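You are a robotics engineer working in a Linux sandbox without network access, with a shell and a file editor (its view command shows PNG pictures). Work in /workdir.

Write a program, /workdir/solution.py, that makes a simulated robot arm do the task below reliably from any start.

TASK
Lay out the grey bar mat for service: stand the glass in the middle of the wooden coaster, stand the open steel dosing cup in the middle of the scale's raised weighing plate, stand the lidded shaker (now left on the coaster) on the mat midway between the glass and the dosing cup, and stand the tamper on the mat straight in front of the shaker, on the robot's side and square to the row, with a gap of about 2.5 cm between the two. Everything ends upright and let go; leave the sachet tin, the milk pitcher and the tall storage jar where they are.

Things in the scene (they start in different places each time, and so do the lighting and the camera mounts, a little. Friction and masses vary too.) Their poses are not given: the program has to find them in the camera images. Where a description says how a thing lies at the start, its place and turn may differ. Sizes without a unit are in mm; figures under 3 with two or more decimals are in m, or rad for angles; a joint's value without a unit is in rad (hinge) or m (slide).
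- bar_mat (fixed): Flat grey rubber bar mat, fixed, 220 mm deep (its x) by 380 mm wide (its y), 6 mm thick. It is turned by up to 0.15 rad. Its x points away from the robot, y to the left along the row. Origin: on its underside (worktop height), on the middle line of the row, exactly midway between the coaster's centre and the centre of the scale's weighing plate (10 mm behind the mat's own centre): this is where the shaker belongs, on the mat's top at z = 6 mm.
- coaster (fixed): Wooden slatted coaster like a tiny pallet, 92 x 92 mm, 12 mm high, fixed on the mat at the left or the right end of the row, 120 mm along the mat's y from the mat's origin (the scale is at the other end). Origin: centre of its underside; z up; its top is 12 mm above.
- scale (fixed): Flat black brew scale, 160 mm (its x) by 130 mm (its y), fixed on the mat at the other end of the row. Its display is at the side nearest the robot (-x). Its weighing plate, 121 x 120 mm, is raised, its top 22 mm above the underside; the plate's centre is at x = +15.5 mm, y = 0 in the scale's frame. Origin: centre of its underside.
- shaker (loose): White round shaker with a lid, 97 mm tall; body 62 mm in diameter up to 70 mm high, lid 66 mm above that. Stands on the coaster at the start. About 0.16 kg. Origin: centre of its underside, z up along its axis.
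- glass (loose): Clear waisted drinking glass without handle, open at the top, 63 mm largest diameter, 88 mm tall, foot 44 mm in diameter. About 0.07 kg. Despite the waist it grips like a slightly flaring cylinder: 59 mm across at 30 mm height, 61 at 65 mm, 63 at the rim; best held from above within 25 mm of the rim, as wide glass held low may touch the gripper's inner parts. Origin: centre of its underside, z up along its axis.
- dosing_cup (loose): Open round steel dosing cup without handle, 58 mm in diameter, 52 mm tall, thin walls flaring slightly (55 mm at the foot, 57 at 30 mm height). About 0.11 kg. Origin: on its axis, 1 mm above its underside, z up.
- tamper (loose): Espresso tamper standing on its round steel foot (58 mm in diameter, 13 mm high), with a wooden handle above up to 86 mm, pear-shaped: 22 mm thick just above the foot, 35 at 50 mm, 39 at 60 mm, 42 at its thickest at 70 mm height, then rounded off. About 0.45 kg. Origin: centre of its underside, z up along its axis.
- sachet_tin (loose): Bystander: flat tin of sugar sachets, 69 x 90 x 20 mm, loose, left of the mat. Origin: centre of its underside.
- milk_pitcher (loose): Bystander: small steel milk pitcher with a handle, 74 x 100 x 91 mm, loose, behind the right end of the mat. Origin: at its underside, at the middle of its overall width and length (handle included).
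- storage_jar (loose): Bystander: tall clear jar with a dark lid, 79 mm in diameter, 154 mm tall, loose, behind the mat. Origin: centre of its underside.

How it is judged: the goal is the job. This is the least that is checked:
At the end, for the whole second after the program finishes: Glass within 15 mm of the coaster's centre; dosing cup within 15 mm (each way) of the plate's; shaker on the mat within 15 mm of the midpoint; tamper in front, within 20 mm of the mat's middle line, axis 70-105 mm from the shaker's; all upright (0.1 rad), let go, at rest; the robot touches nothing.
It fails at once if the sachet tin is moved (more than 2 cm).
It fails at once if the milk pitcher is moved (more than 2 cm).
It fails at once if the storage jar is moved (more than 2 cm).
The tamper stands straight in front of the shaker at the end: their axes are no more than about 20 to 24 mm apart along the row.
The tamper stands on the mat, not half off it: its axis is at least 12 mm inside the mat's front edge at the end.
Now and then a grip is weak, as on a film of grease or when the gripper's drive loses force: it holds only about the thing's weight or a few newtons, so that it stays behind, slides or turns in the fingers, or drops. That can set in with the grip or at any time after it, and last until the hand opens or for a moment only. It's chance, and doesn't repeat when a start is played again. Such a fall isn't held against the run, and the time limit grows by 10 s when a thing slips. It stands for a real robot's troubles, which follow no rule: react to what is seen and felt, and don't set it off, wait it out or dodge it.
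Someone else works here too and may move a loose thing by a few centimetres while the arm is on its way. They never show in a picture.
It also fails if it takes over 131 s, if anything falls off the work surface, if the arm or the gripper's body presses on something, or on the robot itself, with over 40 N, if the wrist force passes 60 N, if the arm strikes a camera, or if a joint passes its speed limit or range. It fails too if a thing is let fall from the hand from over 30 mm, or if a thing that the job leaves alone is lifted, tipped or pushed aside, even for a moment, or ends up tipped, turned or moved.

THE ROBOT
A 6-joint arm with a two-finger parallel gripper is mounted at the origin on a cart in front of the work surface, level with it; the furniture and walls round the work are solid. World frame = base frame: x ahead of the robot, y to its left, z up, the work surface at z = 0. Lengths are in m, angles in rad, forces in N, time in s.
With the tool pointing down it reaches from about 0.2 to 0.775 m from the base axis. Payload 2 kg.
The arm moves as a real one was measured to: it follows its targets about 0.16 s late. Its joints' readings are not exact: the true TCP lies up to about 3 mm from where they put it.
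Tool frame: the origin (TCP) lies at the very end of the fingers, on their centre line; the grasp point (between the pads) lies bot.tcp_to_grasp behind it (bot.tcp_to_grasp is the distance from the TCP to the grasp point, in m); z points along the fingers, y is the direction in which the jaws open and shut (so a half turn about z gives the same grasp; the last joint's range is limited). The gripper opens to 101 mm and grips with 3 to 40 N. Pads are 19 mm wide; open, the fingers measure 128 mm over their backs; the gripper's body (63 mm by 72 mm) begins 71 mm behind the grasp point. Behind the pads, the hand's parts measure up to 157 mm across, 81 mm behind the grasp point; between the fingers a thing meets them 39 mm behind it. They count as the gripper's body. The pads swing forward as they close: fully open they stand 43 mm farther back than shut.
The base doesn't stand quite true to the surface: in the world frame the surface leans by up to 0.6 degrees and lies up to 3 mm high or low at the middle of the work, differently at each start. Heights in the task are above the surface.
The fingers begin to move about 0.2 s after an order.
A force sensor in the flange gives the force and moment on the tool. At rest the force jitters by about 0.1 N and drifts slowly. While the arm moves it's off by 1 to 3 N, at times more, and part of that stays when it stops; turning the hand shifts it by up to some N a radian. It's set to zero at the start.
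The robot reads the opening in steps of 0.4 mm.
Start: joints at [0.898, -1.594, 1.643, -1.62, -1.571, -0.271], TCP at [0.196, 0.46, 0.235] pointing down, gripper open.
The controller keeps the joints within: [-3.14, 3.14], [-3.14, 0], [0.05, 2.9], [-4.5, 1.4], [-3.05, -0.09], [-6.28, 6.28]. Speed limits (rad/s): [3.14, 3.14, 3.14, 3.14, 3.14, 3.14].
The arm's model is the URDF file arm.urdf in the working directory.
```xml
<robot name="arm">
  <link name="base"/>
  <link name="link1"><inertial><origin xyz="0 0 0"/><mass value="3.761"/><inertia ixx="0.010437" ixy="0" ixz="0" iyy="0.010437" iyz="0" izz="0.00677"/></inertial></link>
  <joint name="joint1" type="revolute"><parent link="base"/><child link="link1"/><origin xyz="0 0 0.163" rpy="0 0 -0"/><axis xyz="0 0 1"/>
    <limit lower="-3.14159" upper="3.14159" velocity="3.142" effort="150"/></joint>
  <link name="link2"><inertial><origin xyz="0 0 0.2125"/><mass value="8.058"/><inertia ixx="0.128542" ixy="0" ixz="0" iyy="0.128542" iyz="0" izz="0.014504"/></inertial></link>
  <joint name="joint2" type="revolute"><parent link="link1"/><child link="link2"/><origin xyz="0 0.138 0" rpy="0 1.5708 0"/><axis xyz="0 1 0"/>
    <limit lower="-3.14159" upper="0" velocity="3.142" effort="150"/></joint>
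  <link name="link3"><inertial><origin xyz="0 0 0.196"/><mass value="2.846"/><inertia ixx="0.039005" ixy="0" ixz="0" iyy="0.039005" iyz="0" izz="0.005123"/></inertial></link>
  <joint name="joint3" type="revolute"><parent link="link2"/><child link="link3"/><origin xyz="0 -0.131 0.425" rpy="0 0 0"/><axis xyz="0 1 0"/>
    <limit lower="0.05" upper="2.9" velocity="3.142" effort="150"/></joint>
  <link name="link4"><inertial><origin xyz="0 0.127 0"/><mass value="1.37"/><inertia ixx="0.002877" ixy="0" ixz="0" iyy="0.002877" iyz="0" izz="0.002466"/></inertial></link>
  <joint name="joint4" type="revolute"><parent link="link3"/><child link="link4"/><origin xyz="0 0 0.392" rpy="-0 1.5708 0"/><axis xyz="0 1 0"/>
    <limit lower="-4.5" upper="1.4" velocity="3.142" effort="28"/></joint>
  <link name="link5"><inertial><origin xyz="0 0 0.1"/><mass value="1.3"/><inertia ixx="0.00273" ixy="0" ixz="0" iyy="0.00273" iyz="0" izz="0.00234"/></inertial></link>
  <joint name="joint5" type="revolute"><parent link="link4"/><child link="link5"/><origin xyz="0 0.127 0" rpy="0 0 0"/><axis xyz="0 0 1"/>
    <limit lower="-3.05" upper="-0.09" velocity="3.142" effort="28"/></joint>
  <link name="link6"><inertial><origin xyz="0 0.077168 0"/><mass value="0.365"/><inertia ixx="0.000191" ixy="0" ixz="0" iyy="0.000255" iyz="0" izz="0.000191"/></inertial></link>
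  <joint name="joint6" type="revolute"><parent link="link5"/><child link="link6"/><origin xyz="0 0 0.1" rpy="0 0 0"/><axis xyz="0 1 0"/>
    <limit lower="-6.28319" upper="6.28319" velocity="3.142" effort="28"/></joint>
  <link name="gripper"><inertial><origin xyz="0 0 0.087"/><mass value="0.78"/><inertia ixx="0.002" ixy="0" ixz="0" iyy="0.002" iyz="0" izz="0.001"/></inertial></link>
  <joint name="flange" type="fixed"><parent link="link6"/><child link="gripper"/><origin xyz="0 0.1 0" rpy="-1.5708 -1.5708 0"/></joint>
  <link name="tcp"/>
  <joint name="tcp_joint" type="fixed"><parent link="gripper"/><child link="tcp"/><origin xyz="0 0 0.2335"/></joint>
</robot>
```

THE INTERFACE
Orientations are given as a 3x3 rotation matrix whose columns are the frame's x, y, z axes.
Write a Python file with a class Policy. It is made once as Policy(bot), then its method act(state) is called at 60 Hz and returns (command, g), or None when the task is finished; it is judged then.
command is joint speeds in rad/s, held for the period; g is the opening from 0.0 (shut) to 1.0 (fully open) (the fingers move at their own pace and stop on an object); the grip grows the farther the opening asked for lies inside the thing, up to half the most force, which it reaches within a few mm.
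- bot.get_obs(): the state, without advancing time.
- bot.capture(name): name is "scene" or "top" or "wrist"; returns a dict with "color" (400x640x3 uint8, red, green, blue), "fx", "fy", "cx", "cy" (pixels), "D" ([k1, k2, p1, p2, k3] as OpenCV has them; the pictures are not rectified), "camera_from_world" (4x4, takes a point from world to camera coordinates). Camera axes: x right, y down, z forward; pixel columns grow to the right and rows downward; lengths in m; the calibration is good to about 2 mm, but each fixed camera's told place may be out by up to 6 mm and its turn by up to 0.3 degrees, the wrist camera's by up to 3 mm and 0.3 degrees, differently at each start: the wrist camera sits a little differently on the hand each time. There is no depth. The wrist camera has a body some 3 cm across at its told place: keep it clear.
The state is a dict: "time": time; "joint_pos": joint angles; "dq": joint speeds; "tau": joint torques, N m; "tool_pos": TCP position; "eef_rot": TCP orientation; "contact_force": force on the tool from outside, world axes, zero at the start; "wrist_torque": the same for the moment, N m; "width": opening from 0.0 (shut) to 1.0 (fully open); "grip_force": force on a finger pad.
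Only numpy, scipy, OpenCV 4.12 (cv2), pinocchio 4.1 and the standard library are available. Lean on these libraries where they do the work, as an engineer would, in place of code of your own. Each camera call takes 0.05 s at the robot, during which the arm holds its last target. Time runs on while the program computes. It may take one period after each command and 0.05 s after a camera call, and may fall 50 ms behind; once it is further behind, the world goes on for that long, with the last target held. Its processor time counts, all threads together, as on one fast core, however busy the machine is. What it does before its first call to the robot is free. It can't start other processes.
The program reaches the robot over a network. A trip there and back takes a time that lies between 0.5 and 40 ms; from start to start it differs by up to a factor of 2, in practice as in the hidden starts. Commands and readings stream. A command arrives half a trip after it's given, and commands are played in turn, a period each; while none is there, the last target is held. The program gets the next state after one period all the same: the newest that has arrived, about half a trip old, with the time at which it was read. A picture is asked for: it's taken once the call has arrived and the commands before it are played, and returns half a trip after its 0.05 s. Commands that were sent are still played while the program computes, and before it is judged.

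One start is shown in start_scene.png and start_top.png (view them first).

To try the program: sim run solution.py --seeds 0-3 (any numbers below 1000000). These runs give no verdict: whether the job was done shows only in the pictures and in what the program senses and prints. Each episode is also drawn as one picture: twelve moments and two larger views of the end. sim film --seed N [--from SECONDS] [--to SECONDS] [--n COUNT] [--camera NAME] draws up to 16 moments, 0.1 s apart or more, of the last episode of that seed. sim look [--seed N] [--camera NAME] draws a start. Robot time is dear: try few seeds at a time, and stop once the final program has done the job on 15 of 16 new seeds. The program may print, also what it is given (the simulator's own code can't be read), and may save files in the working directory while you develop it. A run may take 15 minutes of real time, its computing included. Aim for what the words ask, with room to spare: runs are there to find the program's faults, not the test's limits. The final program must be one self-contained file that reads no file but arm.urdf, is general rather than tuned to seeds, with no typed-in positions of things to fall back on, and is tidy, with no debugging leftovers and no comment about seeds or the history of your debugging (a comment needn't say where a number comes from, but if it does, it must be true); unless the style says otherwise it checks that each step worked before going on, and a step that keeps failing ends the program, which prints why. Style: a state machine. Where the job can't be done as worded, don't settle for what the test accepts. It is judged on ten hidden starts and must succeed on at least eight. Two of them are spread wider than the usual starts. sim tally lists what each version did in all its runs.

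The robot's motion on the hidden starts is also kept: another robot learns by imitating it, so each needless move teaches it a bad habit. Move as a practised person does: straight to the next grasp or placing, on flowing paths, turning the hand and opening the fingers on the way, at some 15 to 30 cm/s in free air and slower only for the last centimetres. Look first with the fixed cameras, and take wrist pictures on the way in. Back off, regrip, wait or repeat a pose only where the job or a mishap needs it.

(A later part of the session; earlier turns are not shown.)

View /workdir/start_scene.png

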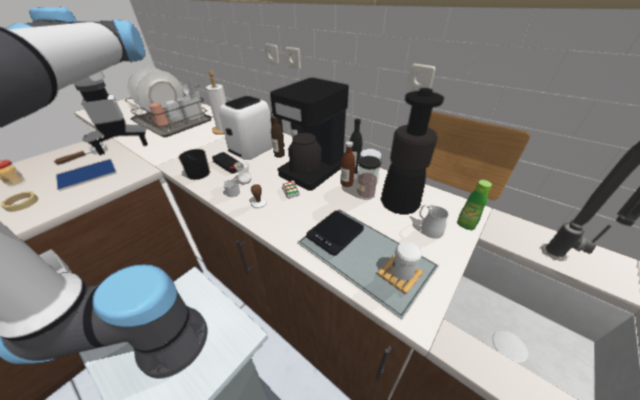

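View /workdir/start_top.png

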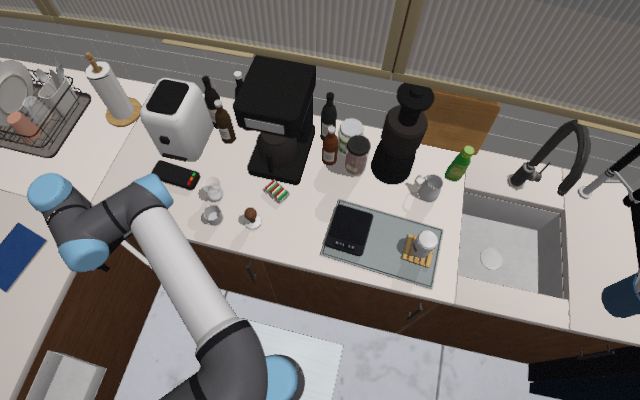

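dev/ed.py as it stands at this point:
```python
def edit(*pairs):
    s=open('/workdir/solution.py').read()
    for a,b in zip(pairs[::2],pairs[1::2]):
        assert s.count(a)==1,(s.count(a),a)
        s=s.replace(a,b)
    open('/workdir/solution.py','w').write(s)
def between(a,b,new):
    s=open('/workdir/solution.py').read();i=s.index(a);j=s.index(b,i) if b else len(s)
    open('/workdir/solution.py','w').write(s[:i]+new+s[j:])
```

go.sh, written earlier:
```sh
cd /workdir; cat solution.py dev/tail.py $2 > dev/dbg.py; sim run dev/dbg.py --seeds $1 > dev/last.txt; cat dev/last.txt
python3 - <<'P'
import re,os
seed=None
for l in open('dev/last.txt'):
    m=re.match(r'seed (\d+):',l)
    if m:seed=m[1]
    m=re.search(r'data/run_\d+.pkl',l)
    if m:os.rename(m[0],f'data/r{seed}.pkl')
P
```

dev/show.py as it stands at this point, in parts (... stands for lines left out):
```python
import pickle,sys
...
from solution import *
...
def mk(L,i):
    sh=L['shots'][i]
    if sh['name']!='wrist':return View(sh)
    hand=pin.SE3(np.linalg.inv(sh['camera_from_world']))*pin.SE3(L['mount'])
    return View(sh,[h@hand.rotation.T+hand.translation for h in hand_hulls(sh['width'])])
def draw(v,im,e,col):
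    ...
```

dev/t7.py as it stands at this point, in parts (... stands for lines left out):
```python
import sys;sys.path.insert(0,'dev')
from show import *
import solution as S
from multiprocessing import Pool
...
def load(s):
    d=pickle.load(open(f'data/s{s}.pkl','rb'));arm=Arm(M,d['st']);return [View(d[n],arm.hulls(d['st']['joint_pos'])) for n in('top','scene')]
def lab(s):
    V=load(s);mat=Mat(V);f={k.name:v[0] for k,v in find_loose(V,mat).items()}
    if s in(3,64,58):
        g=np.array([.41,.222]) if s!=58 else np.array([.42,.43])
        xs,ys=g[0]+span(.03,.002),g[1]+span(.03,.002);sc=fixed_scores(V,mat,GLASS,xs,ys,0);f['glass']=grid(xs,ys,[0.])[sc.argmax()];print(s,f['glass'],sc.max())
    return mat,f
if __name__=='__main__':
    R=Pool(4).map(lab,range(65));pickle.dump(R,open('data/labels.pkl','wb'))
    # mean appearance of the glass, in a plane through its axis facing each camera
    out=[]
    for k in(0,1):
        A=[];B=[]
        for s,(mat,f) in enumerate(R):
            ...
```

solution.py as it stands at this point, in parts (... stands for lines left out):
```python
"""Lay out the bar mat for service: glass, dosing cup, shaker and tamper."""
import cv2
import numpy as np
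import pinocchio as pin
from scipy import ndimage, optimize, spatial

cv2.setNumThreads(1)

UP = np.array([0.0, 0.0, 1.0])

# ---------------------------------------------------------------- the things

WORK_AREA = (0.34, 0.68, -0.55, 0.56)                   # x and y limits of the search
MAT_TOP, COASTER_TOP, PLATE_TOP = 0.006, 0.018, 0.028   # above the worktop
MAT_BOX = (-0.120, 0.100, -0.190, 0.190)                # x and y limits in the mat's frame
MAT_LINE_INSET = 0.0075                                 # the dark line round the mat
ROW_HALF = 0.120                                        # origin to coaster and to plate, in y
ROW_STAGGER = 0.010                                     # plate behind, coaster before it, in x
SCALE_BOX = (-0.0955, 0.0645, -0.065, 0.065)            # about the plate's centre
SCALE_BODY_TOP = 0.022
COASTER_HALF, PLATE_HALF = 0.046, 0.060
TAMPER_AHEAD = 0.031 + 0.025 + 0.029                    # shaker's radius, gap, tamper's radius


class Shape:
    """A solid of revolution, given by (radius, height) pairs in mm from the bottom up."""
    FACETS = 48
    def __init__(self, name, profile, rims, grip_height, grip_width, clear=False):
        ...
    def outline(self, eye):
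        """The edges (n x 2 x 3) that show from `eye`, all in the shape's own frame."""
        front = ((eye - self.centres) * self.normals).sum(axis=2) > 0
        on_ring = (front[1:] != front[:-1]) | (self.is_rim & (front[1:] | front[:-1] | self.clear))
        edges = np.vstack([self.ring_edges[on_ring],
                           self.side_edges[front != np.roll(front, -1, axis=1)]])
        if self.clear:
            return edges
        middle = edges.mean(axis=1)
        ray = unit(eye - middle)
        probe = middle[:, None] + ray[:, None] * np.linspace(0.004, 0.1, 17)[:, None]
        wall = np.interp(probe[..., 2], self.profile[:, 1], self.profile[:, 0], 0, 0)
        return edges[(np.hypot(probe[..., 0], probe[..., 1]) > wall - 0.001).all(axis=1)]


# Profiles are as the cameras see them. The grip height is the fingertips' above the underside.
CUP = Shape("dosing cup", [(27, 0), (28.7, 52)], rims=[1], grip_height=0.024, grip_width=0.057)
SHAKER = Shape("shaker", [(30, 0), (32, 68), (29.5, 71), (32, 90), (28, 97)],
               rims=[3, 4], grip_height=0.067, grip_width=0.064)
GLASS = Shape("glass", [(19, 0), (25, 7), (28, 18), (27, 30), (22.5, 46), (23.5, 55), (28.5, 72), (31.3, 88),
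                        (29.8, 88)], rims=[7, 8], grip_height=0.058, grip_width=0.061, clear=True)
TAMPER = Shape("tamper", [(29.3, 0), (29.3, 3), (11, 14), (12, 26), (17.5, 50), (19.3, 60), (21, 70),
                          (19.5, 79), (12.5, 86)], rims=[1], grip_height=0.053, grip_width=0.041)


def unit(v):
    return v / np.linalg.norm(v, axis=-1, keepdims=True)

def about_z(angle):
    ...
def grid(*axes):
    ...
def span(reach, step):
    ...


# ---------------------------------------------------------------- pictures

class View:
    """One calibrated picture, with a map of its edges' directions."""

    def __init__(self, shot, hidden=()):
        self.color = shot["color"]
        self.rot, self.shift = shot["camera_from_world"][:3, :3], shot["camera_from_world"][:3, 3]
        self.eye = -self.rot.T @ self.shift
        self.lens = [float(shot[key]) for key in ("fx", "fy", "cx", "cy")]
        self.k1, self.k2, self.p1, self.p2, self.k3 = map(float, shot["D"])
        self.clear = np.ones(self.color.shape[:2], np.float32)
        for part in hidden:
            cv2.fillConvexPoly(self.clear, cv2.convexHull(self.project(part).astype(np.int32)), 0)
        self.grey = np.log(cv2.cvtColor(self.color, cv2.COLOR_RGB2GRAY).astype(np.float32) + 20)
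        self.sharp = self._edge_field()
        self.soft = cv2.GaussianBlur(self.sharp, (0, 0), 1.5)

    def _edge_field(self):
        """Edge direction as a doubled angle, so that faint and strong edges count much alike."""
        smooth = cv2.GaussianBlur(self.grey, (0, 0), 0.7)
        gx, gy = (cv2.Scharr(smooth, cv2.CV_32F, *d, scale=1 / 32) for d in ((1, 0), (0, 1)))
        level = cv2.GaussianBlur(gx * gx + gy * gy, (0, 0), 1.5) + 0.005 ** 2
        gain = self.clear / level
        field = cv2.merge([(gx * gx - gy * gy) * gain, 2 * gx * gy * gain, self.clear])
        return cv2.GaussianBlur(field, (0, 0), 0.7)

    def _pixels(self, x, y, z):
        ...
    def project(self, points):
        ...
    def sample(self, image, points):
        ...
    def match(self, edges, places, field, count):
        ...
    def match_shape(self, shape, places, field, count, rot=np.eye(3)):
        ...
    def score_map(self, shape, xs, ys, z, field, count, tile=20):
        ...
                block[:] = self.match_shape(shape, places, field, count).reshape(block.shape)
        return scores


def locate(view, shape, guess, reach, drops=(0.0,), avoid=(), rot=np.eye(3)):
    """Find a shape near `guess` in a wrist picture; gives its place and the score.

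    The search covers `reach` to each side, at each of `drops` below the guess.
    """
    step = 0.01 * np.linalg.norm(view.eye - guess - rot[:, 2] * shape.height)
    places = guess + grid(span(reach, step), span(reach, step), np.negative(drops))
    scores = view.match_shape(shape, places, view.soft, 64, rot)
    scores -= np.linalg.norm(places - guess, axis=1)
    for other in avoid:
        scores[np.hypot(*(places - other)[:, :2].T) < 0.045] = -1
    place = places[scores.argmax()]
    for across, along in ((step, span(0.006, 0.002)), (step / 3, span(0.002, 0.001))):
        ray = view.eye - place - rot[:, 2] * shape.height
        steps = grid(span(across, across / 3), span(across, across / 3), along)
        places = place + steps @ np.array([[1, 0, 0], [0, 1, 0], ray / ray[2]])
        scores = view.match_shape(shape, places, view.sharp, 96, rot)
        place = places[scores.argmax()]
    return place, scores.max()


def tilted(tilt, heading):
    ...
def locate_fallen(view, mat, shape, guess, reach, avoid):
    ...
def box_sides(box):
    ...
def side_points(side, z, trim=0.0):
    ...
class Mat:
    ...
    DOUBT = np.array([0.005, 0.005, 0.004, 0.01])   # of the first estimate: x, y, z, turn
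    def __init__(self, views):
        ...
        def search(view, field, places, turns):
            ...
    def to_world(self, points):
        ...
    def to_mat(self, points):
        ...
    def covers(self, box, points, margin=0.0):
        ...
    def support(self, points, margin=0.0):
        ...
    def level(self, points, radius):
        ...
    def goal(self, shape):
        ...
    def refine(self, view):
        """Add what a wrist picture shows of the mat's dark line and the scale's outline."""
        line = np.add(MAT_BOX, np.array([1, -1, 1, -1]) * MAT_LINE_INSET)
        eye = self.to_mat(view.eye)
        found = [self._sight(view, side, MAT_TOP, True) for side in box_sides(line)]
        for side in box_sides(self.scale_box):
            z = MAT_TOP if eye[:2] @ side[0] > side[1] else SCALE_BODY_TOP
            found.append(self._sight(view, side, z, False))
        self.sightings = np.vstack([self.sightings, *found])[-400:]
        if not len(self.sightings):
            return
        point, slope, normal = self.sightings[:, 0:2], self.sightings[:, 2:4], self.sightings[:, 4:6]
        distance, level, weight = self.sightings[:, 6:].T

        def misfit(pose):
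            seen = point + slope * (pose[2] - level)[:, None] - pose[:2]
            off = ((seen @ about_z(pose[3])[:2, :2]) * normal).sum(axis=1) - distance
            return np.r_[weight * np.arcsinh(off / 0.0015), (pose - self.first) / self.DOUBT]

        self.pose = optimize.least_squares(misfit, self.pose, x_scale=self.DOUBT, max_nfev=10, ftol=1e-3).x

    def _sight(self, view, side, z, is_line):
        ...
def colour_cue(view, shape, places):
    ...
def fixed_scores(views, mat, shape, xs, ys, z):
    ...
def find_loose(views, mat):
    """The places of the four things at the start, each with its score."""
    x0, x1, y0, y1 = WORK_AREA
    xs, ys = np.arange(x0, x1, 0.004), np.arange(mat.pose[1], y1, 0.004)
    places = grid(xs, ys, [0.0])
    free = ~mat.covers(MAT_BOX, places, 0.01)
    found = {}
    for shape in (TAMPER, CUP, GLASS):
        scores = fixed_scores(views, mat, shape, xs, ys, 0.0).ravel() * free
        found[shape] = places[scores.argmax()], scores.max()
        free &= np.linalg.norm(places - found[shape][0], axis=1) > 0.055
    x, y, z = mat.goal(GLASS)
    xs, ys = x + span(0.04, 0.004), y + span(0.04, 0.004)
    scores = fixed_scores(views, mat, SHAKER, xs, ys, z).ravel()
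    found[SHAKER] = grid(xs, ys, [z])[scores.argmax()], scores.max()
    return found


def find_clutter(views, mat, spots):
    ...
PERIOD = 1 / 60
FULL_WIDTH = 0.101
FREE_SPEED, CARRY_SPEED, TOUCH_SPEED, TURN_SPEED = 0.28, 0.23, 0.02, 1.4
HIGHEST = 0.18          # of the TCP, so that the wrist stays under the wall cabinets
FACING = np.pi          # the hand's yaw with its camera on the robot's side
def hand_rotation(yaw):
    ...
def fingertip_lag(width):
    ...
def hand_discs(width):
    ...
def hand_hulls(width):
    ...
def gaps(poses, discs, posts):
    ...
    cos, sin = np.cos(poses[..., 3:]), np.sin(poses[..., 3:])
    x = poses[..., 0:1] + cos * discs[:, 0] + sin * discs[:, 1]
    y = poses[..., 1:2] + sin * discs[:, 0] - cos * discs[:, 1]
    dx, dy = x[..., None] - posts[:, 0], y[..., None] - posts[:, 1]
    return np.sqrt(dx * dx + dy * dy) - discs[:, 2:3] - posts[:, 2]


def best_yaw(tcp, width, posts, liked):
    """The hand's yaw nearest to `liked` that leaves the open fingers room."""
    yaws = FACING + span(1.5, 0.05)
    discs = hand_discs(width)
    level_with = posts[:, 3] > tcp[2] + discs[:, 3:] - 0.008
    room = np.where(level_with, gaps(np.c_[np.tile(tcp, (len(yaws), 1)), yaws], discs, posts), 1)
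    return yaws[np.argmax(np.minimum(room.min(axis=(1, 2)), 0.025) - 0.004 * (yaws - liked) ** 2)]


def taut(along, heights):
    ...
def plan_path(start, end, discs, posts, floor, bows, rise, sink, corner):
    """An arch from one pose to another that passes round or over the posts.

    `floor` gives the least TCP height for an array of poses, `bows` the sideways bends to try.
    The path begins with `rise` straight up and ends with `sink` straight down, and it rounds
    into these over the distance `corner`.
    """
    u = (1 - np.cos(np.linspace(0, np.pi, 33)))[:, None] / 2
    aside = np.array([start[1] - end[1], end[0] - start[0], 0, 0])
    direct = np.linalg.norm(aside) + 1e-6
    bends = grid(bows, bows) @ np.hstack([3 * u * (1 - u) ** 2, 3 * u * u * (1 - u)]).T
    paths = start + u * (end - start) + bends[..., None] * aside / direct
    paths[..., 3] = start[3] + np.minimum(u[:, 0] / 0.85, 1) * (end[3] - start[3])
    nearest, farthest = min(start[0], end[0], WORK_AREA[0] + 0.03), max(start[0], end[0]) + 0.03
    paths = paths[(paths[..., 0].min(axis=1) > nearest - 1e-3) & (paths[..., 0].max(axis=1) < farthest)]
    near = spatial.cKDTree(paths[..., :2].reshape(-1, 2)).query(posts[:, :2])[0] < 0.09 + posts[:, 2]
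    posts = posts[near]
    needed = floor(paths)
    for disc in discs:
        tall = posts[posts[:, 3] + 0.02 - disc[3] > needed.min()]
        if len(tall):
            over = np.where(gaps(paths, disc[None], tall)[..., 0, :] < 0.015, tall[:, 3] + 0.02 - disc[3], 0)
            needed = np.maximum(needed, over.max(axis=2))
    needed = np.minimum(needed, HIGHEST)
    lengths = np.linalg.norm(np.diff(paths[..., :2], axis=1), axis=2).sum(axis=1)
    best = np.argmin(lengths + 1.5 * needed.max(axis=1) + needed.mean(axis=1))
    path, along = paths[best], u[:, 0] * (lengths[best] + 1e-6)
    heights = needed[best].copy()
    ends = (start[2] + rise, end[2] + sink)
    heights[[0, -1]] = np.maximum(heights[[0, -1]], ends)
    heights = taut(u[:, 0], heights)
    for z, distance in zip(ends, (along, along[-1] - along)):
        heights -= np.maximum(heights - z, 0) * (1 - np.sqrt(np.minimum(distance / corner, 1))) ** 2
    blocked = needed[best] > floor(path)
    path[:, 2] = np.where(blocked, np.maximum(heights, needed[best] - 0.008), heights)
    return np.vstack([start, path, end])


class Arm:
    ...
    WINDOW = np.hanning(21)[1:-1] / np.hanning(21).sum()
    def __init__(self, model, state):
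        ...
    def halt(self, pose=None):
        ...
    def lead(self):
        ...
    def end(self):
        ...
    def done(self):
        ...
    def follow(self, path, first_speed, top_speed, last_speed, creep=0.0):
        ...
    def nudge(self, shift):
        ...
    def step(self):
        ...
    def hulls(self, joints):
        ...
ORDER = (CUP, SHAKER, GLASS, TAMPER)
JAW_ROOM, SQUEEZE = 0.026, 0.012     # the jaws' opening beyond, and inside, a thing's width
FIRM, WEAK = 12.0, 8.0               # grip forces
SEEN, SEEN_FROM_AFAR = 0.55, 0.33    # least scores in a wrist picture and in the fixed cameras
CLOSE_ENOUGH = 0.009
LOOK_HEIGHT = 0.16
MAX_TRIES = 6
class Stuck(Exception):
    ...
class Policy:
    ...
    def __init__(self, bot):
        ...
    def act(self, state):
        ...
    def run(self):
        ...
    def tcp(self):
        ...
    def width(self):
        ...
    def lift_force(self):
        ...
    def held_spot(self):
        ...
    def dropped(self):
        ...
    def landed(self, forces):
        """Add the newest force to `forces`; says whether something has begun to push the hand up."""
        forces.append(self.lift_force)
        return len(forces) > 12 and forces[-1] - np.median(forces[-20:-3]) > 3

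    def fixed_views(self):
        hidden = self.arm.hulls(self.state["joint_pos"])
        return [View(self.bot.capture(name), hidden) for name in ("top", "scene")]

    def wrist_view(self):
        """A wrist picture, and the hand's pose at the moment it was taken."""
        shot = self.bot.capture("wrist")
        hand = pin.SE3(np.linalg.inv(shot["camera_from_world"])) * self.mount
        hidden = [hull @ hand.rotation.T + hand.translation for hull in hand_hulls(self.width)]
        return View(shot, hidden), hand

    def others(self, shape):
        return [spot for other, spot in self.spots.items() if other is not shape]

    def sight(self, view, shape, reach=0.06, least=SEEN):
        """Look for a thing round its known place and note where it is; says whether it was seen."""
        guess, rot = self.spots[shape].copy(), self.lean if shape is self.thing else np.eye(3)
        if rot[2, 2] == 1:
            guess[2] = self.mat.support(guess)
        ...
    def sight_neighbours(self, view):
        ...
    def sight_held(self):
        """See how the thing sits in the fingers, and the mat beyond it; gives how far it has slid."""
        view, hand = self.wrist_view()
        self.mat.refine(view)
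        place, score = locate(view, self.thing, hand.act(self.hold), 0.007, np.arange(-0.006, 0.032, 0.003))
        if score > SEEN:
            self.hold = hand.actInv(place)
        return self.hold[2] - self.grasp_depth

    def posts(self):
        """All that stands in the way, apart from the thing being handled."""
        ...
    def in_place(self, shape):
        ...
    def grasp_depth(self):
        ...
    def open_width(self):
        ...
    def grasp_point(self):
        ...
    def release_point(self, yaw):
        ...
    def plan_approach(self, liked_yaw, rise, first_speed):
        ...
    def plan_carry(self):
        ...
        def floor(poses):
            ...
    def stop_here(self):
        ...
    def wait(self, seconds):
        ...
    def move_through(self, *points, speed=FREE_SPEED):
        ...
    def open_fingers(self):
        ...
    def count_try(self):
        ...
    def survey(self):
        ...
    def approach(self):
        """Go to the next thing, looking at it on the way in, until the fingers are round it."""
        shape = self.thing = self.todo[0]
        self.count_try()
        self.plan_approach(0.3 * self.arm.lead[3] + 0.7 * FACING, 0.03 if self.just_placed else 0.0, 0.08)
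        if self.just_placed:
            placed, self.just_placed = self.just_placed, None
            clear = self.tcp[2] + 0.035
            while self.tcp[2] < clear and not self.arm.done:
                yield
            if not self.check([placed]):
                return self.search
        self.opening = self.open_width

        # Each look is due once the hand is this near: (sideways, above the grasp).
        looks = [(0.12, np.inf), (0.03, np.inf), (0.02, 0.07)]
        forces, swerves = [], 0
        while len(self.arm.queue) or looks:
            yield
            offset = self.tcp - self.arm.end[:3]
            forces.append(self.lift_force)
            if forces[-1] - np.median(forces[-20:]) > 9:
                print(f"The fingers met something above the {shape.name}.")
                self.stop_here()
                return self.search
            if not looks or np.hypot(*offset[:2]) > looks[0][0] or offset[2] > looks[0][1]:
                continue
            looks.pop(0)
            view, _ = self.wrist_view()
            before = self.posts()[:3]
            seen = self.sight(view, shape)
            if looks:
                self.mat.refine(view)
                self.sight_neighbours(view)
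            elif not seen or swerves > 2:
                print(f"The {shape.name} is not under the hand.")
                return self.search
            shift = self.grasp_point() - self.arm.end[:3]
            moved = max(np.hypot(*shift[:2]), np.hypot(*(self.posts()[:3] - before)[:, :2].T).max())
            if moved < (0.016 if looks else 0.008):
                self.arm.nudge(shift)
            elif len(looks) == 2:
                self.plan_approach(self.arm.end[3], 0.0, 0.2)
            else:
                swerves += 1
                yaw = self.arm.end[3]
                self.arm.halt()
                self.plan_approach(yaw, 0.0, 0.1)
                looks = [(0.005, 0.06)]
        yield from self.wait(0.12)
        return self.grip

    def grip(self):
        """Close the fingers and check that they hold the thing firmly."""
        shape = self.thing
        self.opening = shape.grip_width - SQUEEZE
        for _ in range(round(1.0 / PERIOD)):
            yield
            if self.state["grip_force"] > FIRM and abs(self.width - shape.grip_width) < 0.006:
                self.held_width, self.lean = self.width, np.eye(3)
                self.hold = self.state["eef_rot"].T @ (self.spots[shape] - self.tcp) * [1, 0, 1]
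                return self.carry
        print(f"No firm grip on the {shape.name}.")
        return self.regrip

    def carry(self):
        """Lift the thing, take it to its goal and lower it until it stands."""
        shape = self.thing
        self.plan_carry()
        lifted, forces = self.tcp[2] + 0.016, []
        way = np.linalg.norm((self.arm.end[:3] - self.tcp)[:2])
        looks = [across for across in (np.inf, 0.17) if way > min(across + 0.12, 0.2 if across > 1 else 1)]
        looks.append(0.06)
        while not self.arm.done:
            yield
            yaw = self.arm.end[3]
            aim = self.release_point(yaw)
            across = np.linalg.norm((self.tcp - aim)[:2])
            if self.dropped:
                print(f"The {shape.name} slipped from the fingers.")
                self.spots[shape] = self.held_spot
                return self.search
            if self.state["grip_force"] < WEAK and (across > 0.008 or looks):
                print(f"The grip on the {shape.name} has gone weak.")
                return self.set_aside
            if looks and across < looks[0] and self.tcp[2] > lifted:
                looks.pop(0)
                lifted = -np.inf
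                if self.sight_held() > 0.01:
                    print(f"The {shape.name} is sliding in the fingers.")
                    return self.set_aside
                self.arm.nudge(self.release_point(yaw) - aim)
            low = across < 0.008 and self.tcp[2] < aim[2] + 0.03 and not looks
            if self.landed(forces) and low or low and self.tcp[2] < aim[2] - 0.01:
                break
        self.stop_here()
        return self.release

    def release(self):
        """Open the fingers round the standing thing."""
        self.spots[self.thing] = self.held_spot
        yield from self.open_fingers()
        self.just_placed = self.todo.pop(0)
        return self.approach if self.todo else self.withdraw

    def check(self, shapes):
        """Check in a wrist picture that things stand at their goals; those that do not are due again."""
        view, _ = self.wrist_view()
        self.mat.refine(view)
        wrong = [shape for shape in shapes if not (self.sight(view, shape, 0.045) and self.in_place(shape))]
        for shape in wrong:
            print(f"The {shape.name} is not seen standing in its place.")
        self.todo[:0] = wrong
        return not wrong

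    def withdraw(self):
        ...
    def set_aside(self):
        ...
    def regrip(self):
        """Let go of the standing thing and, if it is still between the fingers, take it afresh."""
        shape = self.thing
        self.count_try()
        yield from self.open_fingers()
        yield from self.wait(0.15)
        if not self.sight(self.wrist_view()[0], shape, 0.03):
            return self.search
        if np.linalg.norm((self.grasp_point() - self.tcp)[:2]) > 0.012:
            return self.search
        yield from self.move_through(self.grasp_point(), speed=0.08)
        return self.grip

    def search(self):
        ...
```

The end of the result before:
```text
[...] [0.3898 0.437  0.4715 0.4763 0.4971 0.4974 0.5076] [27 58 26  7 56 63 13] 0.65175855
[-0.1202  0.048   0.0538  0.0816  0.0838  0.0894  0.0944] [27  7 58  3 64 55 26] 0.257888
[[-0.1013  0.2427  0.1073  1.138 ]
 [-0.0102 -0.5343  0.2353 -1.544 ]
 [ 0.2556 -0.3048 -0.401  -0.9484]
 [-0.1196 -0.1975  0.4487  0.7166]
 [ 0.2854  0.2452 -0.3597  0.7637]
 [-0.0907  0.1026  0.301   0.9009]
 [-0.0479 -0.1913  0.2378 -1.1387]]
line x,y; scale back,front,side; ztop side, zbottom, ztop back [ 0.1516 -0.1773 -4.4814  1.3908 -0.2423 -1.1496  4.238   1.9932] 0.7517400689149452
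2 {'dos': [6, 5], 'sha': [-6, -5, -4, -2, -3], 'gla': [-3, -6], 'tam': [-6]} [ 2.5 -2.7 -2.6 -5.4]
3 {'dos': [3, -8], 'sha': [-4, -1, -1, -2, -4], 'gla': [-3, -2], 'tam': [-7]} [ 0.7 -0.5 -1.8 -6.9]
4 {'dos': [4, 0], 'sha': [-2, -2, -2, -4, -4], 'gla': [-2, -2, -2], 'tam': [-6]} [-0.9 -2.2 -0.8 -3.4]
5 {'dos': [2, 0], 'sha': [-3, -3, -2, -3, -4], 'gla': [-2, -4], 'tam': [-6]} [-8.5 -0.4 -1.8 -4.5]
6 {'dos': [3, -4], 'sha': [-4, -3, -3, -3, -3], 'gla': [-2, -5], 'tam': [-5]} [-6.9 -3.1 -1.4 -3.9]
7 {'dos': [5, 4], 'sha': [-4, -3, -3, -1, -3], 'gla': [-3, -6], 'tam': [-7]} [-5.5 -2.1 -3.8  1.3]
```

```bash
cd /workdir; cat > dev/t12.py <<'E'
import sys;sys.path.insert(0,'dev')
from show import *
tb=[(11,14),(12,26),(17.5,50),(19.3,60),(21,70),(19.5,79),(12.5,86)]
PR={'dosing cup':{'old':CUP,**{str((a,b,c)):Shape('g',[(c,0),(a,52),(b,52)],[1,2],0,0) for a,b in((29,27.5),(29.3,28),(29.5,28.3),(30,28.5)) for c in(27,27.5)},**{str((a,c)):Shape('g',[(c,0),(a,52)],[1],0,0) for a in(28.3,29.1,29.5) for c in(26.5,27.5)}},
'tamper':{'old':TAMPER,**{str((a,b)):Shape('g',[(a,0),(a,b)]+tb,[1],0,0) for a in(28.6,29) for b in(3,6,9)}}}
for name,PP in PR.items():
  res={k:[] for k in PP};hand_={k:[] for k in PP}
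  for s in range(2,8):
    L=pickle.load(open(f'data/r{s}.pkl','rb'));mat=Mat.__new__(Mat);mat.__dict__=L['mat'];mat.pose[2]-=.0025
    T=np.array([x[0]['time'] for x in L['st']]);rel=[t for t,n in L['ev'] if n=='release'][0 if name[0]=='d' else 3]
    true=L['st'][np.searchsorted(T,rel)][0]['tool_pos'][2]-mat.pose[2]-(.028 if name[0]=='d' else .006)
    for j,n,g,p,sc,r,d in L['loc']:
        if n!=name or sc<.5:continue
        sh=L['shots'][j]
        if r<.01 and rel-2.5<sh['t']:
            v=View(sh);hand=pin.SE3(np.linalg.inv(sh['camera_from_world']))*pin.SE3(L['mount']);g=hand.act(np.array([0,0,true]))
            for k,S in PP.items():
                q,c=locate(v,S,g,.007,np.arange(-.006,.032,.003));hand_[k].append((c,(q[2]-g[2])*1000))
        elif r>.01:
            v=mk(L,j);g=p.copy();g[2]=mat.support(p)
            for k,S in PP.items():
                q,c=locate(v,S,g,.06);res[k].append((c,(q[2]-g[2])*1000))
  for k in PP:print(name,k,np.percentile(res[k],[0,20,50,80,100],axis=0).T.round(2).tolist(),'  hand',np.percentile(hand_[k],[0,50,100],axis=0).T.round(2).tolist())
L=pickle.load(open(f'data/r2.pkl','rb'));L5=pickle.load(open(f'data/r5.pkl','rb'))
cv2.imwrite('pics/a.png',np.hstack([cv2.resize(x['color'][120:360,180:400],None,fx=3,fy=3,interpolation=cv2.INTER_CUBIC) for x in(L['shots'][9],L['shots'][7],L5['shots'][5])])[...,::-1])
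E
python3 dev/t12.py
```

View /workdir/pics/a.png

```text
dosing cup old [[0.82, 1.07, 1.13, 1.19, 1.29], [-8.0, -4.4, 1.5, 6.2, 8.0]]   hand [[0.87, 0.99, 1.09], [-5.0, 2.0, 6.0]]
dosing cup (29, 27.5, 27) [[0.68, 0.88, 1.0, 1.05, 1.16], [-8.0, -4.2, 1.5, 5.0, 7.0]]   hand [[0.74, 0.82, 1.03], [-2.0, 2.0, 5.0]]
dosing cup (29, 27.5, 27.5) [[0.68, 0.88, 0.96, 1.02, 1.11], [-8.0, -6.2, -0.5, 5.0, 7.0]]   hand [[0.7, 0.77, 0.96], [-2.0, 1.0, 2.0]]
dosing cup (29.3, 28, 27) [[0.66, 0.95, 1.0, 1.05, 1.1], [-8.0, -5.2, -0.5, 4.0, 6.0]]   hand [[0.7, 0.9, 1.03], [-4.0, 2.0, 4.0]]
dosing cup (29.3, 28, 27.5) [[0.69, 0.91, 1.0, 1.07, 1.13], [-8.0, -6.4, -1.5, 3.0, 5.0]]   hand [[0.75, 0.81, 0.98], [-5.0, -1.0, 2.0]]
dosing cup (29.5, 28.3, 27) [[0.66, 0.95, 1.01, 1.05, 1.12], [-8.0, -6.0, 0.0, 5.0, 7.0]]   hand [[0.69, 0.9, 0.99], [-6.0, 2.0, 4.0]]
dosing cup (29.5, 28.3, 27.5) [[0.69, 0.95, 1.01, 1.06, 1.12], [-8.0, -6.4, -1.5, 2.0, 5.0]]   hand [[0.76, 0.88, 1.03], [-6.0, 1.0, 3.0]]
dosing cup (30, 28.5, 27) [[0.61, 0.89, 0.96, 1.0, 1.1], [-8.0, -6.0, -3.0, 0.2, 4.0]]   hand [[0.66, 0.85, 0.97], [-4.0, -1.0, 2.0]]
dosing cup (30, 28.5, 27.5) [[0.66, 0.95, 1.0, 1.04, 1.13], [-8.0, -6.0, -3.0, 0.0, 2.0]]   hand [[0.72, 0.9, 1.02], [-3.0, -1.0, 2.0]]
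dosing cup (28.3, 26.5) [[0.8, 1.02, 1.09, 1.15, 1.25], [-6.0, -2.0, 1.5, 6.2, 8.0]]   hand [[0.87, 0.98, 1.05], [-3.0, 2.0, 8.0]]
dosing cup (28.3, 27.5) [[0.87, 1.02, 1.08, 1.13, 1.23], [-8.0, -6.2, 0.0, 5.0, 7.0]]   hand [[0.8, 0.94, 1.07], [-4.0, -3.0, 8.0]]
dosing cup (29.1, 26.5) [[0.77, 1.07, 1.14, 1.24, 1.37], [-7.0, -1.2, 4.0, 6.0, 7.0]]   hand [[0.87, 1.07, 1.17], [-3.0, 3.0, 5.0]]
dosing cup (29.1, 27.5) [[0.81, 1.07, 1.14, 1.2, 1.28], [-8.0, -8.0, -1.5, 4.0, 6.0]]   hand [[0.87, 1.03, 1.1], [-6.0, 0.0, 5.0]]
dosing cup (29.5, 26.5) [[0.77, 1.0, 1.09, 1.17, 1.37], [-7.0, -2.4, 3.0, 5.0, 7.0]]   hand [[0.76, 0.97, 1.15], [0.0, 2.0, 4.0]]
dosing cup (29.5, 27.5) [[0.79, 1.1, 1.15, 1.26, 1.36], [-8.0, -6.4, -1.0, 2.0, 4.0]]   hand [[0.9, 1.06, 1.18], [-6.0, 0.0, 3.0]]
tamper old [[1.0, 1.08, 1.15, 1.22, 1.37], [-6.0, -3.0, 0.0, 0.0, 3.0]]   hand [[0.8, 0.89, 0.96], [-5.0, -1.5, 2.0]]
tamper (28.6, 3) [[0.96, 1.05, 1.1, 1.14, 1.29], [-8.0, -4.8, -2.0, 1.0, 4.0]]   hand [[0.74, 0.89, 0.95], [-3.0, -1.0, 1.0]]
tamper (28.6, 6) [[0.96, 1.03, 1.06, 1.12, 1.29], [-8.0, -4.0, -2.0, 0.0, 4.0]]   hand [[0.71, 0.87, 0.93], [-2.0, 0.0, 2.0]]
tamper (28.6, 9) [[0.98, 1.02, 1.08, 1.12, 1.31], [-8.0, -3.0, -1.0, 1.0, 4.0]]   hand [[0.7, 0.83, 0.87], [-2.0, 0.0, 4.0]]
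tamper (29, 3) [[0.99, 1.07, 1.12, 1.2, 1.35], [-8.0, -3.0, -1.0, 1.0, 2.0]]   hand [[0.78, 0.9, 0.97], [-4.0, -1.5, 2.0]]
tamper (29, 6) [[0.98, 1.07, 1.1, 1.18, 1.38], [-8.0, -3.0, -1.0, 1.0, 3.0]]   hand [[0.75, 0.92, 0.98], [-2.0, -1.0, 1.0]]
tamper (29, 9) [[0.94, 1.06, 1.12, 1.18, 1.38], [-8.0, -3.0, 0.0, 1.0, 3.0]]   hand [[0.73, 0.89, 0.93], [-3.0, 0.0, 3.0]]
```

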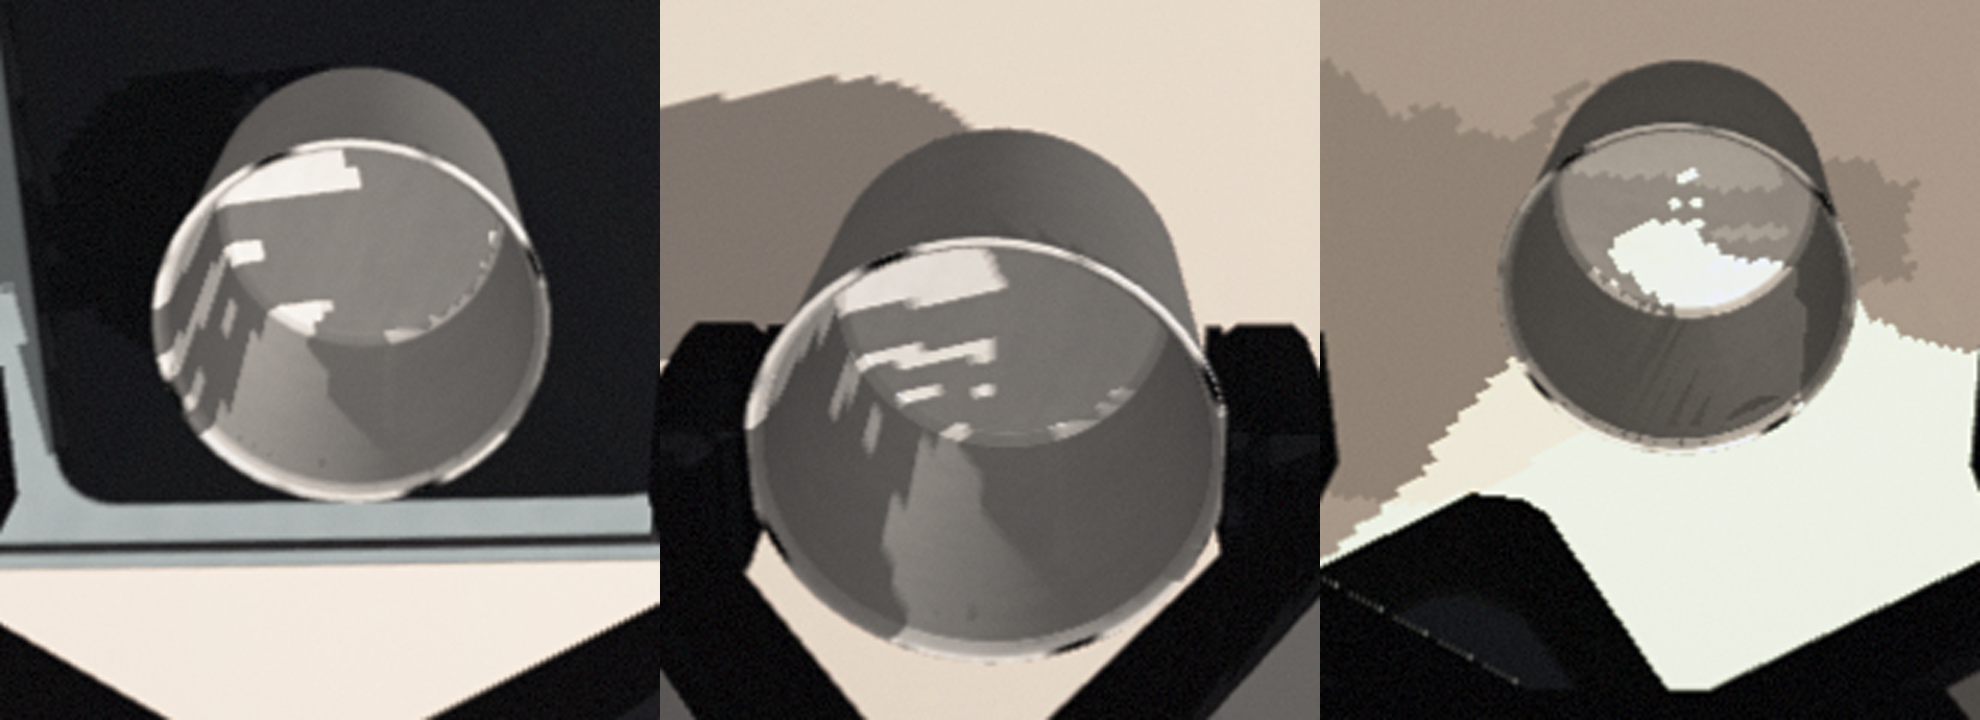

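```bash
cd /workdir/dev; python3 - <<'E'
from ed import *
edit('[(27, 0), (28.7, 52)]','[(27, 0), (29.3, 52)]','[(29.3, 0), (29.3, 3), (11','[(29, 0), (29, 6), (11',
'MAT_LINE_INSET = 0.0075                                  # the dark line round the mat','MAT_LINE_INSET, MAT_LINE_TOP = 0.0075, 0.0085           # the dark line round the mat',
'(-0.0955, 0.0645, -0.065, 0.065)            # about','(-0.096, 0.062, -0.065, 0.065)              # its outline, about',
'SCALE_BODY_TOP = 0.022','SCALE_NEAR, SCALE_FAR = 0.012, 0.024                    # heights at which that outline shows',
'self._sight(view, side, MAT_TOP, True)','self._sight(view, side, MAT_LINE_TOP, True)',
'z = MAT_TOP if eye[:2] @ side[0] > side[1] else SCALE_BODY_TOP','z = SCALE_NEAR if eye[:2] @ side[0] > side[1] else SCALE_FAR',
'''        place = places[scores.argmax()]
    return place, scores.max()''','''        best = np.argmax(scores - np.minimum(12 * np.abs(places[:, 2] - guess[2]), 0.08))
        place = places[best]
    return place, scores[best]''',
"    The search covers `reach` to each side, at each of `drops` below the guess.","    The search covers `reach` to each side, at each of `drops` below the guess. One picture says\n    little about height, so the guessed height is given up only for a clearly better fit.",
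'''    found = {}
    for shape in (TAMPER, CUP, GLASS):
        scores = fixed_scores(views, mat, shape, xs, ys, 0.0).ravel() * free
        found[shape] = places[scores.argmax()], scores.max()
        free &= np.linalg.norm(places - found[shape][0], axis=1) > 0.055
''','''    maps = {shape: fixed_scores(views, mat, shape, xs, ys, 0.0).ravel() for shape in (TAMPER, CUP, GLASS)}

    def assign(order):
        found, left = {}, free.copy()
        for shape in order:
            best = np.argmax(maps[shape] * left)
            found[shape] = places[best], maps[shape][best]
            left &= np.linalg.norm(places - places[best], axis=1) > 0.055
        return found

    found = max(map(assign, itertools.permutations(maps)), key=lambda f: sum(s for _, s in f.values()))
''',
'import cv2\n','import itertools\n\nimport cv2\n',
'''    needed = floor(paths)
''','''    needed, crowding = floor(paths), np.zeros(len(paths))
''',
'''            over = np.where(gaps(paths, disc[None], tall)[..., 0, :] < 0.015, tall[:, 3] + 0.02 - disc[3], 0)
            needed = np.maximum(needed, over.max(axis=2))
''','''            room = gaps(paths, disc[None], tall)[..., 0, :]
            needed = np.maximum(needed, np.where(room < 0.015, tall[:, 3] + 0.02 - disc[3], 0).max(axis=2))
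            crowding = np.maximum(crowding, np.clip(0.045 - room.min(axis=2), 0, 0.03).mean(axis=1))
''',
"lengths + 1.5 * needed.max(axis=1) + needed.mean(axis=1))","lengths + 1.5 * needed.max(axis=1) + needed.mean(axis=1) + 5 * crowding)",
"np.median(forces[-20:-3]) > 3","np.median(forces[-20:-3]) > 5",
'''    def wrist_view(self):
        """A wrist picture, and the hand's pose at the moment it was taken."""
        shot = self.bot.capture("wrist")
        hand = pin.SE3(np.linalg.inv(shot["camera_from_world"])) * self.mount
        hidden = [hull @ hand.rotation.T + hand.translation for hull in hand_hulls(self.width)]
        return View(shot, hidden), hand
''','''    def wrist_view(self):
        """A wrist picture with the hand masked out."""
        shot = self.bot.capture("wrist")
        hand = self.hand_pose(shot)
        return View(shot, [hull @ hand.rotation.T + hand.translation for hull in hand_hulls(self.width)])

    def hand_pose(self, shot):
        """Where the hand was at the moment a wrist picture was taken."""
        return pin.SE3(np.linalg.inv(shot["camera_from_world"])) * self.mount
''',
'''        view, hand = self.wrist_view()
        self.mat.refine(view)
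        place, score''','''        shot = self.bot.capture("wrist")
        view, hand = View(shot), self.hand_pose(shot)
        place, score''',
'''            self.hold = hand.actInv(place)
''','''            self.hold = hand.actInv(place)
        r, tall = self.thing.radius, self.thing.height
        view.hide(hand, hand_hulls(self.width) + [self.hold + grid([-r, r], [-r, r], [0, -tall])])
        self.mat.refine(view)
''',
'''        hand = self.hand_pose(shot)
        return View(shot, [hull @ hand.rotation.T + hand.translation for hull in hand_hulls(self.width)])
''','''        view = View(shot)
        view.hide(self.hand_pose(shot), hand_hulls(self.width))
        return view
''',
'''        hidden = self.arm.hulls(self.state["joint_pos"])
        return [View(self.bot.capture(name), hidden) for name in ("top", "scene")]
''','''        """The fixed cameras' pictures with the arm masked out."""
        views = [View(self.bot.capture(name)) for name in ("top", "scene")]
        for view in views:
            view.hide(pin.SE3.Identity(), self.arm.hulls(self.state["joint_pos"]))
        return views
''',
"def __init__(self, shot, hidden=()):","def __init__(self, shot):",
'''        for part in hidden:
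            cv2.fillConvexPoly(self.clear, cv2.convexHull(self.project(part).astype(np.int32)), 0)
''','',
'''    def _edge_field(self):''','''    def hide(self, frame, hulls):
        """Mask out convex point sets, given in `frame`."""
        for hull in hulls:
            corners = self.project(hull @ frame.rotation.T + frame.translation).astype(np.int32)
            for image in (self.clear, self.sharp, self.soft):
                cv2.fillConvexPoly(image, cv2.convexHull(corners), 0)

    def _edge_field(self):''',
'''        gain = self.clear / level
        field = cv2.merge([(gx * gx - gy * gy) * gain, 2 * gx * gy * gain, self.clear])''','''        field = cv2.merge([(gx * gx - gy * gy) / level, 2 * gx * gy / level, self.clear])''',
"self.sight(self.wrist_view()[0], shape, 0.03)","self.sight(self.wrist_view(), shape, 0.03)",
)
s=open('../solution.py').read().replace("view, _ = self.wrist_view()","view = self.wrist_view()");open('../solution.py','w').write(s)
between("        # Each look is due once","    def grip(self)",'''        # Each look is due once the hand is this near the grasp: (sideways, above).
        looks = [(0.11, np.inf), (0.02, 0.075)]
        forces, swerves = [], 0
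        while len(self.arm.queue) or looks:
            yield
            forces.append(self.lift_force)
            if forces[-1] - np.median(forces[-20:]) > 9:
                print(f"The fingers met something above the {shape.name}.")
                self.stop_here()
                return self.search
            offset = self.tcp - self.arm.end[:3]
            if not looks or np.hypot(*offset[:2]) > looks[0][0] or offset[2] > looks[0][1]:
                continue
            looks.pop(0)
            view, before = self.wrist_view(), self.posts()
            if not (self.sight(view, shape) or looks) or swerves > 2:
                print(f"The {shape.name} is not under the hand.")
                return self.search
            self.sight_neighbours(view)
            self.mat.refine(view)
            shift, yaw = self.grasp_point() - self.arm.end[:3], self.arm.end[3]
            neighbour_moved = np.hypot(*(self.posts() - before)[:, :2].T).max() > 0.012
            crowded = neighbour_moved and finger_room(self.arm.end[None], self.open_width, self.posts()) < 0.01
            if np.hypot(*shift[:2]) < (0.016 if looks else 0.008) and not crowded:
                self.arm.nudge(shift)
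            elif looks:
                self.plan_approach(yaw, 0.0, 0.2)
            else:
                swerves += 1
                self.arm.halt()
                self.plan_approach(yaw, 0.0, 0.1)
                looks = [(0.005, 0.06)]
        yield from self.wait(0.12)
        return self.grip

''')
between("def best_yaw","def taut",'''def finger_room(poses, width, posts):
    """The least gap between the open hand and any post that is level with it, at each pose."""
    discs = hand_discs(width)
    level_with = posts[:, 3] > poses[:, 2, None, None] + discs[:, 3:] - 0.008
    return np.where(level_with, gaps(poses, discs, posts), 1).min(axis=(1, 2))


def best_yaw(tcp, width, posts, liked):
    """The hand's yaw nearest to `liked` that leaves the open fingers room."""
    yaws = FACING + span(1.5, 0.05)
    room = finger_room(np.c_[np.tile(tcp, (len(yaws), 1)), yaws], width, posts)
    return yaws[np.argmax(np.minimum(room, 0.025) - 0.004 * (yaws - liked) ** 2)]


''')
between("        lifted, forces = self.tcp","    def release(self)",'''        # Looks are due at these distances from the goal: after the lift, on the way, before landing.
        way = np.linalg.norm((self.arm.end[:3] - self.tcp)[:2])
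        looks = [way] * int(way > 0.2) + [0.17] * int(way > 0.32) + [0.06]
        forces = []
        while not self.arm.done:
            yield
            yaw = self.arm.end[3]
            aim = self.release_point(yaw)
            across = np.linalg.norm((self.tcp - aim)[:2])
            touching, lifted = self.landed(forces), len(forces) * PERIOD > 0.5
            lowering = lifted and not looks and across < 0.008
            if self.dropped:
                print(f"The {shape.name} slipped from the fingers.")
                self.spots[shape] = self.held_spot
                return self.search
            if lowering and (touching or self.tcp[2] < aim[2] - 0.01):
                break
            if self.state["grip_force"] < WEAK and not lowering:
                print(f"The grip on the {shape.name} has gone weak.")
                return self.set_aside
            if lifted and looks and across < looks[0] + 0.01:
                looks.pop(0)
                if self.sight_held() > 0.012:
                    print(f"The {shape.name} is sliding in the fingers.")
                    return self.set_aside
                self.arm.nudge(self.release_point(yaw) - aim)
        self.stop_here()
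        return self.release

''')
E
python3 - <<'E'
s=open('show.py').read()
s=s.replace("    return View(sh,[h@hand.rotation.T+hand.translation for h in hand_hulls(sh['width'])])","    v=View(sh);v.hide(hand,hand_hulls(sh['width']));return v")
open('show.py','w').write(s)
s=open('t7.py').read()
s=s.replace("return [View(d[n],arm.hulls(d['st']['joint_pos'])) for n in('top','scene')]","V=[View(d[n]) for n in('top','scene')];[v.hide(pin.SE3.Identity(),arm.hulls(d['st']['joint_pos'])) for v in V];return V")
open('t7.py','w').write(s)
E
cd ..; cat > dev/t13.py <<'E'
import sys;sys.path.insert(0,'dev')
from t7 import *
R=pickle.load(open('data/labels.pkl','rb'));R[64][1]['glass']=np.array([.402,.22,0])
def one(s):
    V=load(s);mat=Mat(V);f=find_loose(V,mat);return [np.linalg.norm(f[k][0]-R[s][1][k.name]) for k in ORDER]+[f[k][1] for k in ORDER]
D=np.array(Pool(4).map(one,range(65)));print(D[:,:4].max(0),np.argwhere(D[:,:4]>.015),D[:,4:].min(0))
E
python3 dev/t13.py
cat > dev/drop.py <<'E'

_Q=Policy
class Policy(_Q):
    """test only: lets go of things in mid carry"""
    def __init__(s,bot):
        super().__init__(bot);s.rng=np.random.default_rng(_t.time_ns()%99991);s.did=set();s.until=-1;s.when={k:s.rng.uniform(.15,.9) for k in ORDER};s.w=None
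    def act(s,st):
        r=super().act(st)
        if r is None:return r
        if LOG['ev'][-1][1]=='carry' and s.thing not in s.did:
            a=np.linalg.norm((s.arm.end[:3]-s.tcp)[:2]);s.w=s.w or a
            if a<s.w*s.when[s.thing]:
                s.did.add(s.thing);s.until=st['time']+.2;s.w=None;s.g=st['width']+.02;print('  induce',s.thing.name,'t=%.2f'%st['time'],s.held_spot)
        return (r[0],s.g) if st['time']<s.until else r
E
bash dev/go.sh 8-11 dev/drop.py
```

```text
seed 8: ran (26.5 s, 0.92 s of it while the program computed)
  peaks (forces smoothed over 0.04 s; joint_speed as a share of its limit): {'wrist_N': 17.44, 'joint_speed': 0.56}; upsets: ['glass was moved 16 mm at 1.8 s']
  printed:
      induce dosing cup t=4.74 [0.4096 0.0708 0.0482]
    The grip on the dosing cup has gone weak.
      t=4.96 set_aside
      t=5.22 search
      induce shaker t=13.95 [0.4962 0.0368 0.0449]
    The grip on the shaker has gone weak.
      t=14.18 set_aside
      t=14.43 search
      induce glass t=23.12 [0.4646 0.1682 0.0438]
    The glass is sliding in the fingers.
      t=23.28 set_aside
      t=23.65 search
    STUCK the glass has fallen over
    mat [ 0.5123 -0.0429  0.0022  0.0834] d [-0.0025 -0.0021  0.0022 -0.0016]
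    err mm {'tam': [114.2, 454.0, -12.0], 'dos': [-3.2, -0.6, 5.2], 'gla': [-1.5, 28.6, 9.2], 'sha': [-0.9, 0.2, -0.7]}
    data/run_3118391673.pkl
seed 9: ran (22.17 s, 0.89 s of it while the program computed)
  peaks (forces smoothed over 0.04 s; joint_speed as a share of its limit): {'wrist_N': 35.56, 'joint_speed': 0.54}; upsets: ['glass was moved 22 mm at 1.9 s']
  printed:
      induce dosing cup t=4.63 [0.4385 0.0385 0.0442]
    The grip on the dosing cup has gone weak.
      t=4.87 set_aside
      t=5.13 search
      induce shaker t=13.53 [ 0.5218 -0.0165  0.0429]
    The grip on the shaker has gone weak.
      t=13.82 set_aside
      t=14.03 search
      induce glass t=18.67 [0.4467 0.2641 0.0281]
    The grip on the glass has gone weak.
      t=18.90 set_aside
      t=19.17 search
    STUCK the glass has fallen over
    mat [ 0.53   -0.1219  0.0023  0.0819] d [-0.0035 -0.0046  0.0023  0.0019]
    err mm {'tam': [146.7, 527.6, -8.3], 'dos': [1.2, 0.3, 6.1], 'gla': [-43.6, 183.8, 16.5], 'sha': [1.2, -3.0, -1.6]}
    data/run_3106693372.pkl
seed 10: ran (25.98 s, 0.85 s of it while the program computed)
  peaks (forces smoothed over 0.04 s; joint_speed as a share of its limit): {'wrist_N': 43.8, 'joint_speed': 0.55}
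  printed:
      induce dosing cup t=5.35 [0.5398 0.064  0.0547]
    The grip on the dosing cup has gone weak.
      t=5.57 set_aside
      t=5.83 search
      induce shaker t=14.12 [ 0.5353 -0.2928  0.0401]
    The grip on the shaker has gone weak.
      t=14.36 set_aside
      t=14.59 regrip
      induce glass t=22.82 [ 0.4565 -0.1144  0.054 ]
    The grip on the glass has gone weak.
      t=23.04 set_aside
      t=23.31 search
    STUCK the glass has fallen over
    mat [ 0.5397 -0.2498  0.0011 -0.1082] d [-0.0021 -0.0098  0.0011  0.0018]
    err mm {'tam': [96.8, 564.7, -7.1], 'dos': [1.8, -1.2, 4.7], 'gla': [-68.0, 168.1, 35.0], 'sha': [-1.4, -2.6, -1.4]}
    data/run_3103920726.pkl
seed 11: ran (25.72 s, 0.8 s of it while the program computed)
  peaks (forces smoothed over 0.04 s; joint_speed as a share of its limit): {'wrist_N': 47.17, 'joint_speed': 0.49}
  printed:
      induce dosing cup t=5.60 [ 0.4304 -0.2059  0.0519]
    The grip on the dosing cup has gone weak.
      t=5.83 set_aside
      t=6.06 regrip
      induce shaker t=13.57 [ 0.4899 -0.1153  0.0371]
    The grip on the shaker has gone weak.
      t=13.80 set_aside
      t=14.02 regrip
      induce glass t=22.32 [0.4989 0.1703 0.0345]
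    The grip on the glass has gone weak.
      t=22.55 set_aside
      t=22.83 search
    STUCK the glass has fallen over
    mat [ 0.4877 -0.1518 -0.0001 -0.1404] d [ 0.0122  0.0042 -0.0001 -0.0004]
    err mm {'tam': [-0.6, 391.9, -13.9], 'dos': [1.8, -2.5, -2.8], 'gla': [-8.1, 129.7, 21.2], 'sha': [-1.0, 0.4, -1.1]}
    data/run_3104177725.pkl
seed 8 drawn, picture: /workdir/pics/film_78_8.png
seed 9 drawn, picture: /workdir/pics/film_78_9.png
seed 10 drawn, picture: /workdir/pics/film_78_10.png
seed 11 drawn, picture: /workdir/pics/film_78_11.png
4 run
Traceback (most recent call last):
  File "<stdin>", line 2, in <module>
  File "/workdir/dev/ed.py", line 4, in edit
    assert s.count(a)==1,(s.count(a),a)
           ^^^^^^^^^^^^^
AssertionError: (0, 'MAT_LINE_INSET = 0.0075                                  # the dark line round the mat')
multiprocessing.pool.RemoteTraceback: 
"""
Traceback (most recent call last):
  File "/workdir/dev/t13.py", line 5, in one
    V=load(s);mat=Mat(V);f=find_loose(V,mat);return [np.linalg.norm(f[k][0]-R[s][1][k.name]) for k in ORDER]+[f[k][1] for k in ORDER]
  File "/workdir/dev/t7.py", line 7, in load
    d=pickle.load(open(f'data/s{s}.pkl','rb'));arm=Arm(M,d['st']);V=[View(d[n]) for n in('top','scene')];[v.hide(pin.SE3.Identity(),arm.hulls(d['st']['joint_pos'])) for v in V];return V
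                                                                                                          ^^^^^^
AttributeError: 'View' object has no attribute 'hide'
"""

The above exception was the direct cause of the following exception:

Traceback (most recent call last):
  File "/workdir/dev/t13.py", line 6, in <module>
    D=np.array(Pool(4).map(one,range(65)));print(D[:,:4].max(0),np.argwhere(D[:,:4]>.015),D[:,4:].min(0))
               ~~~~~~~~~~~^^^^^^^^^^^^^^^
AttributeError: 'View' object has no attribute 'hide'
```

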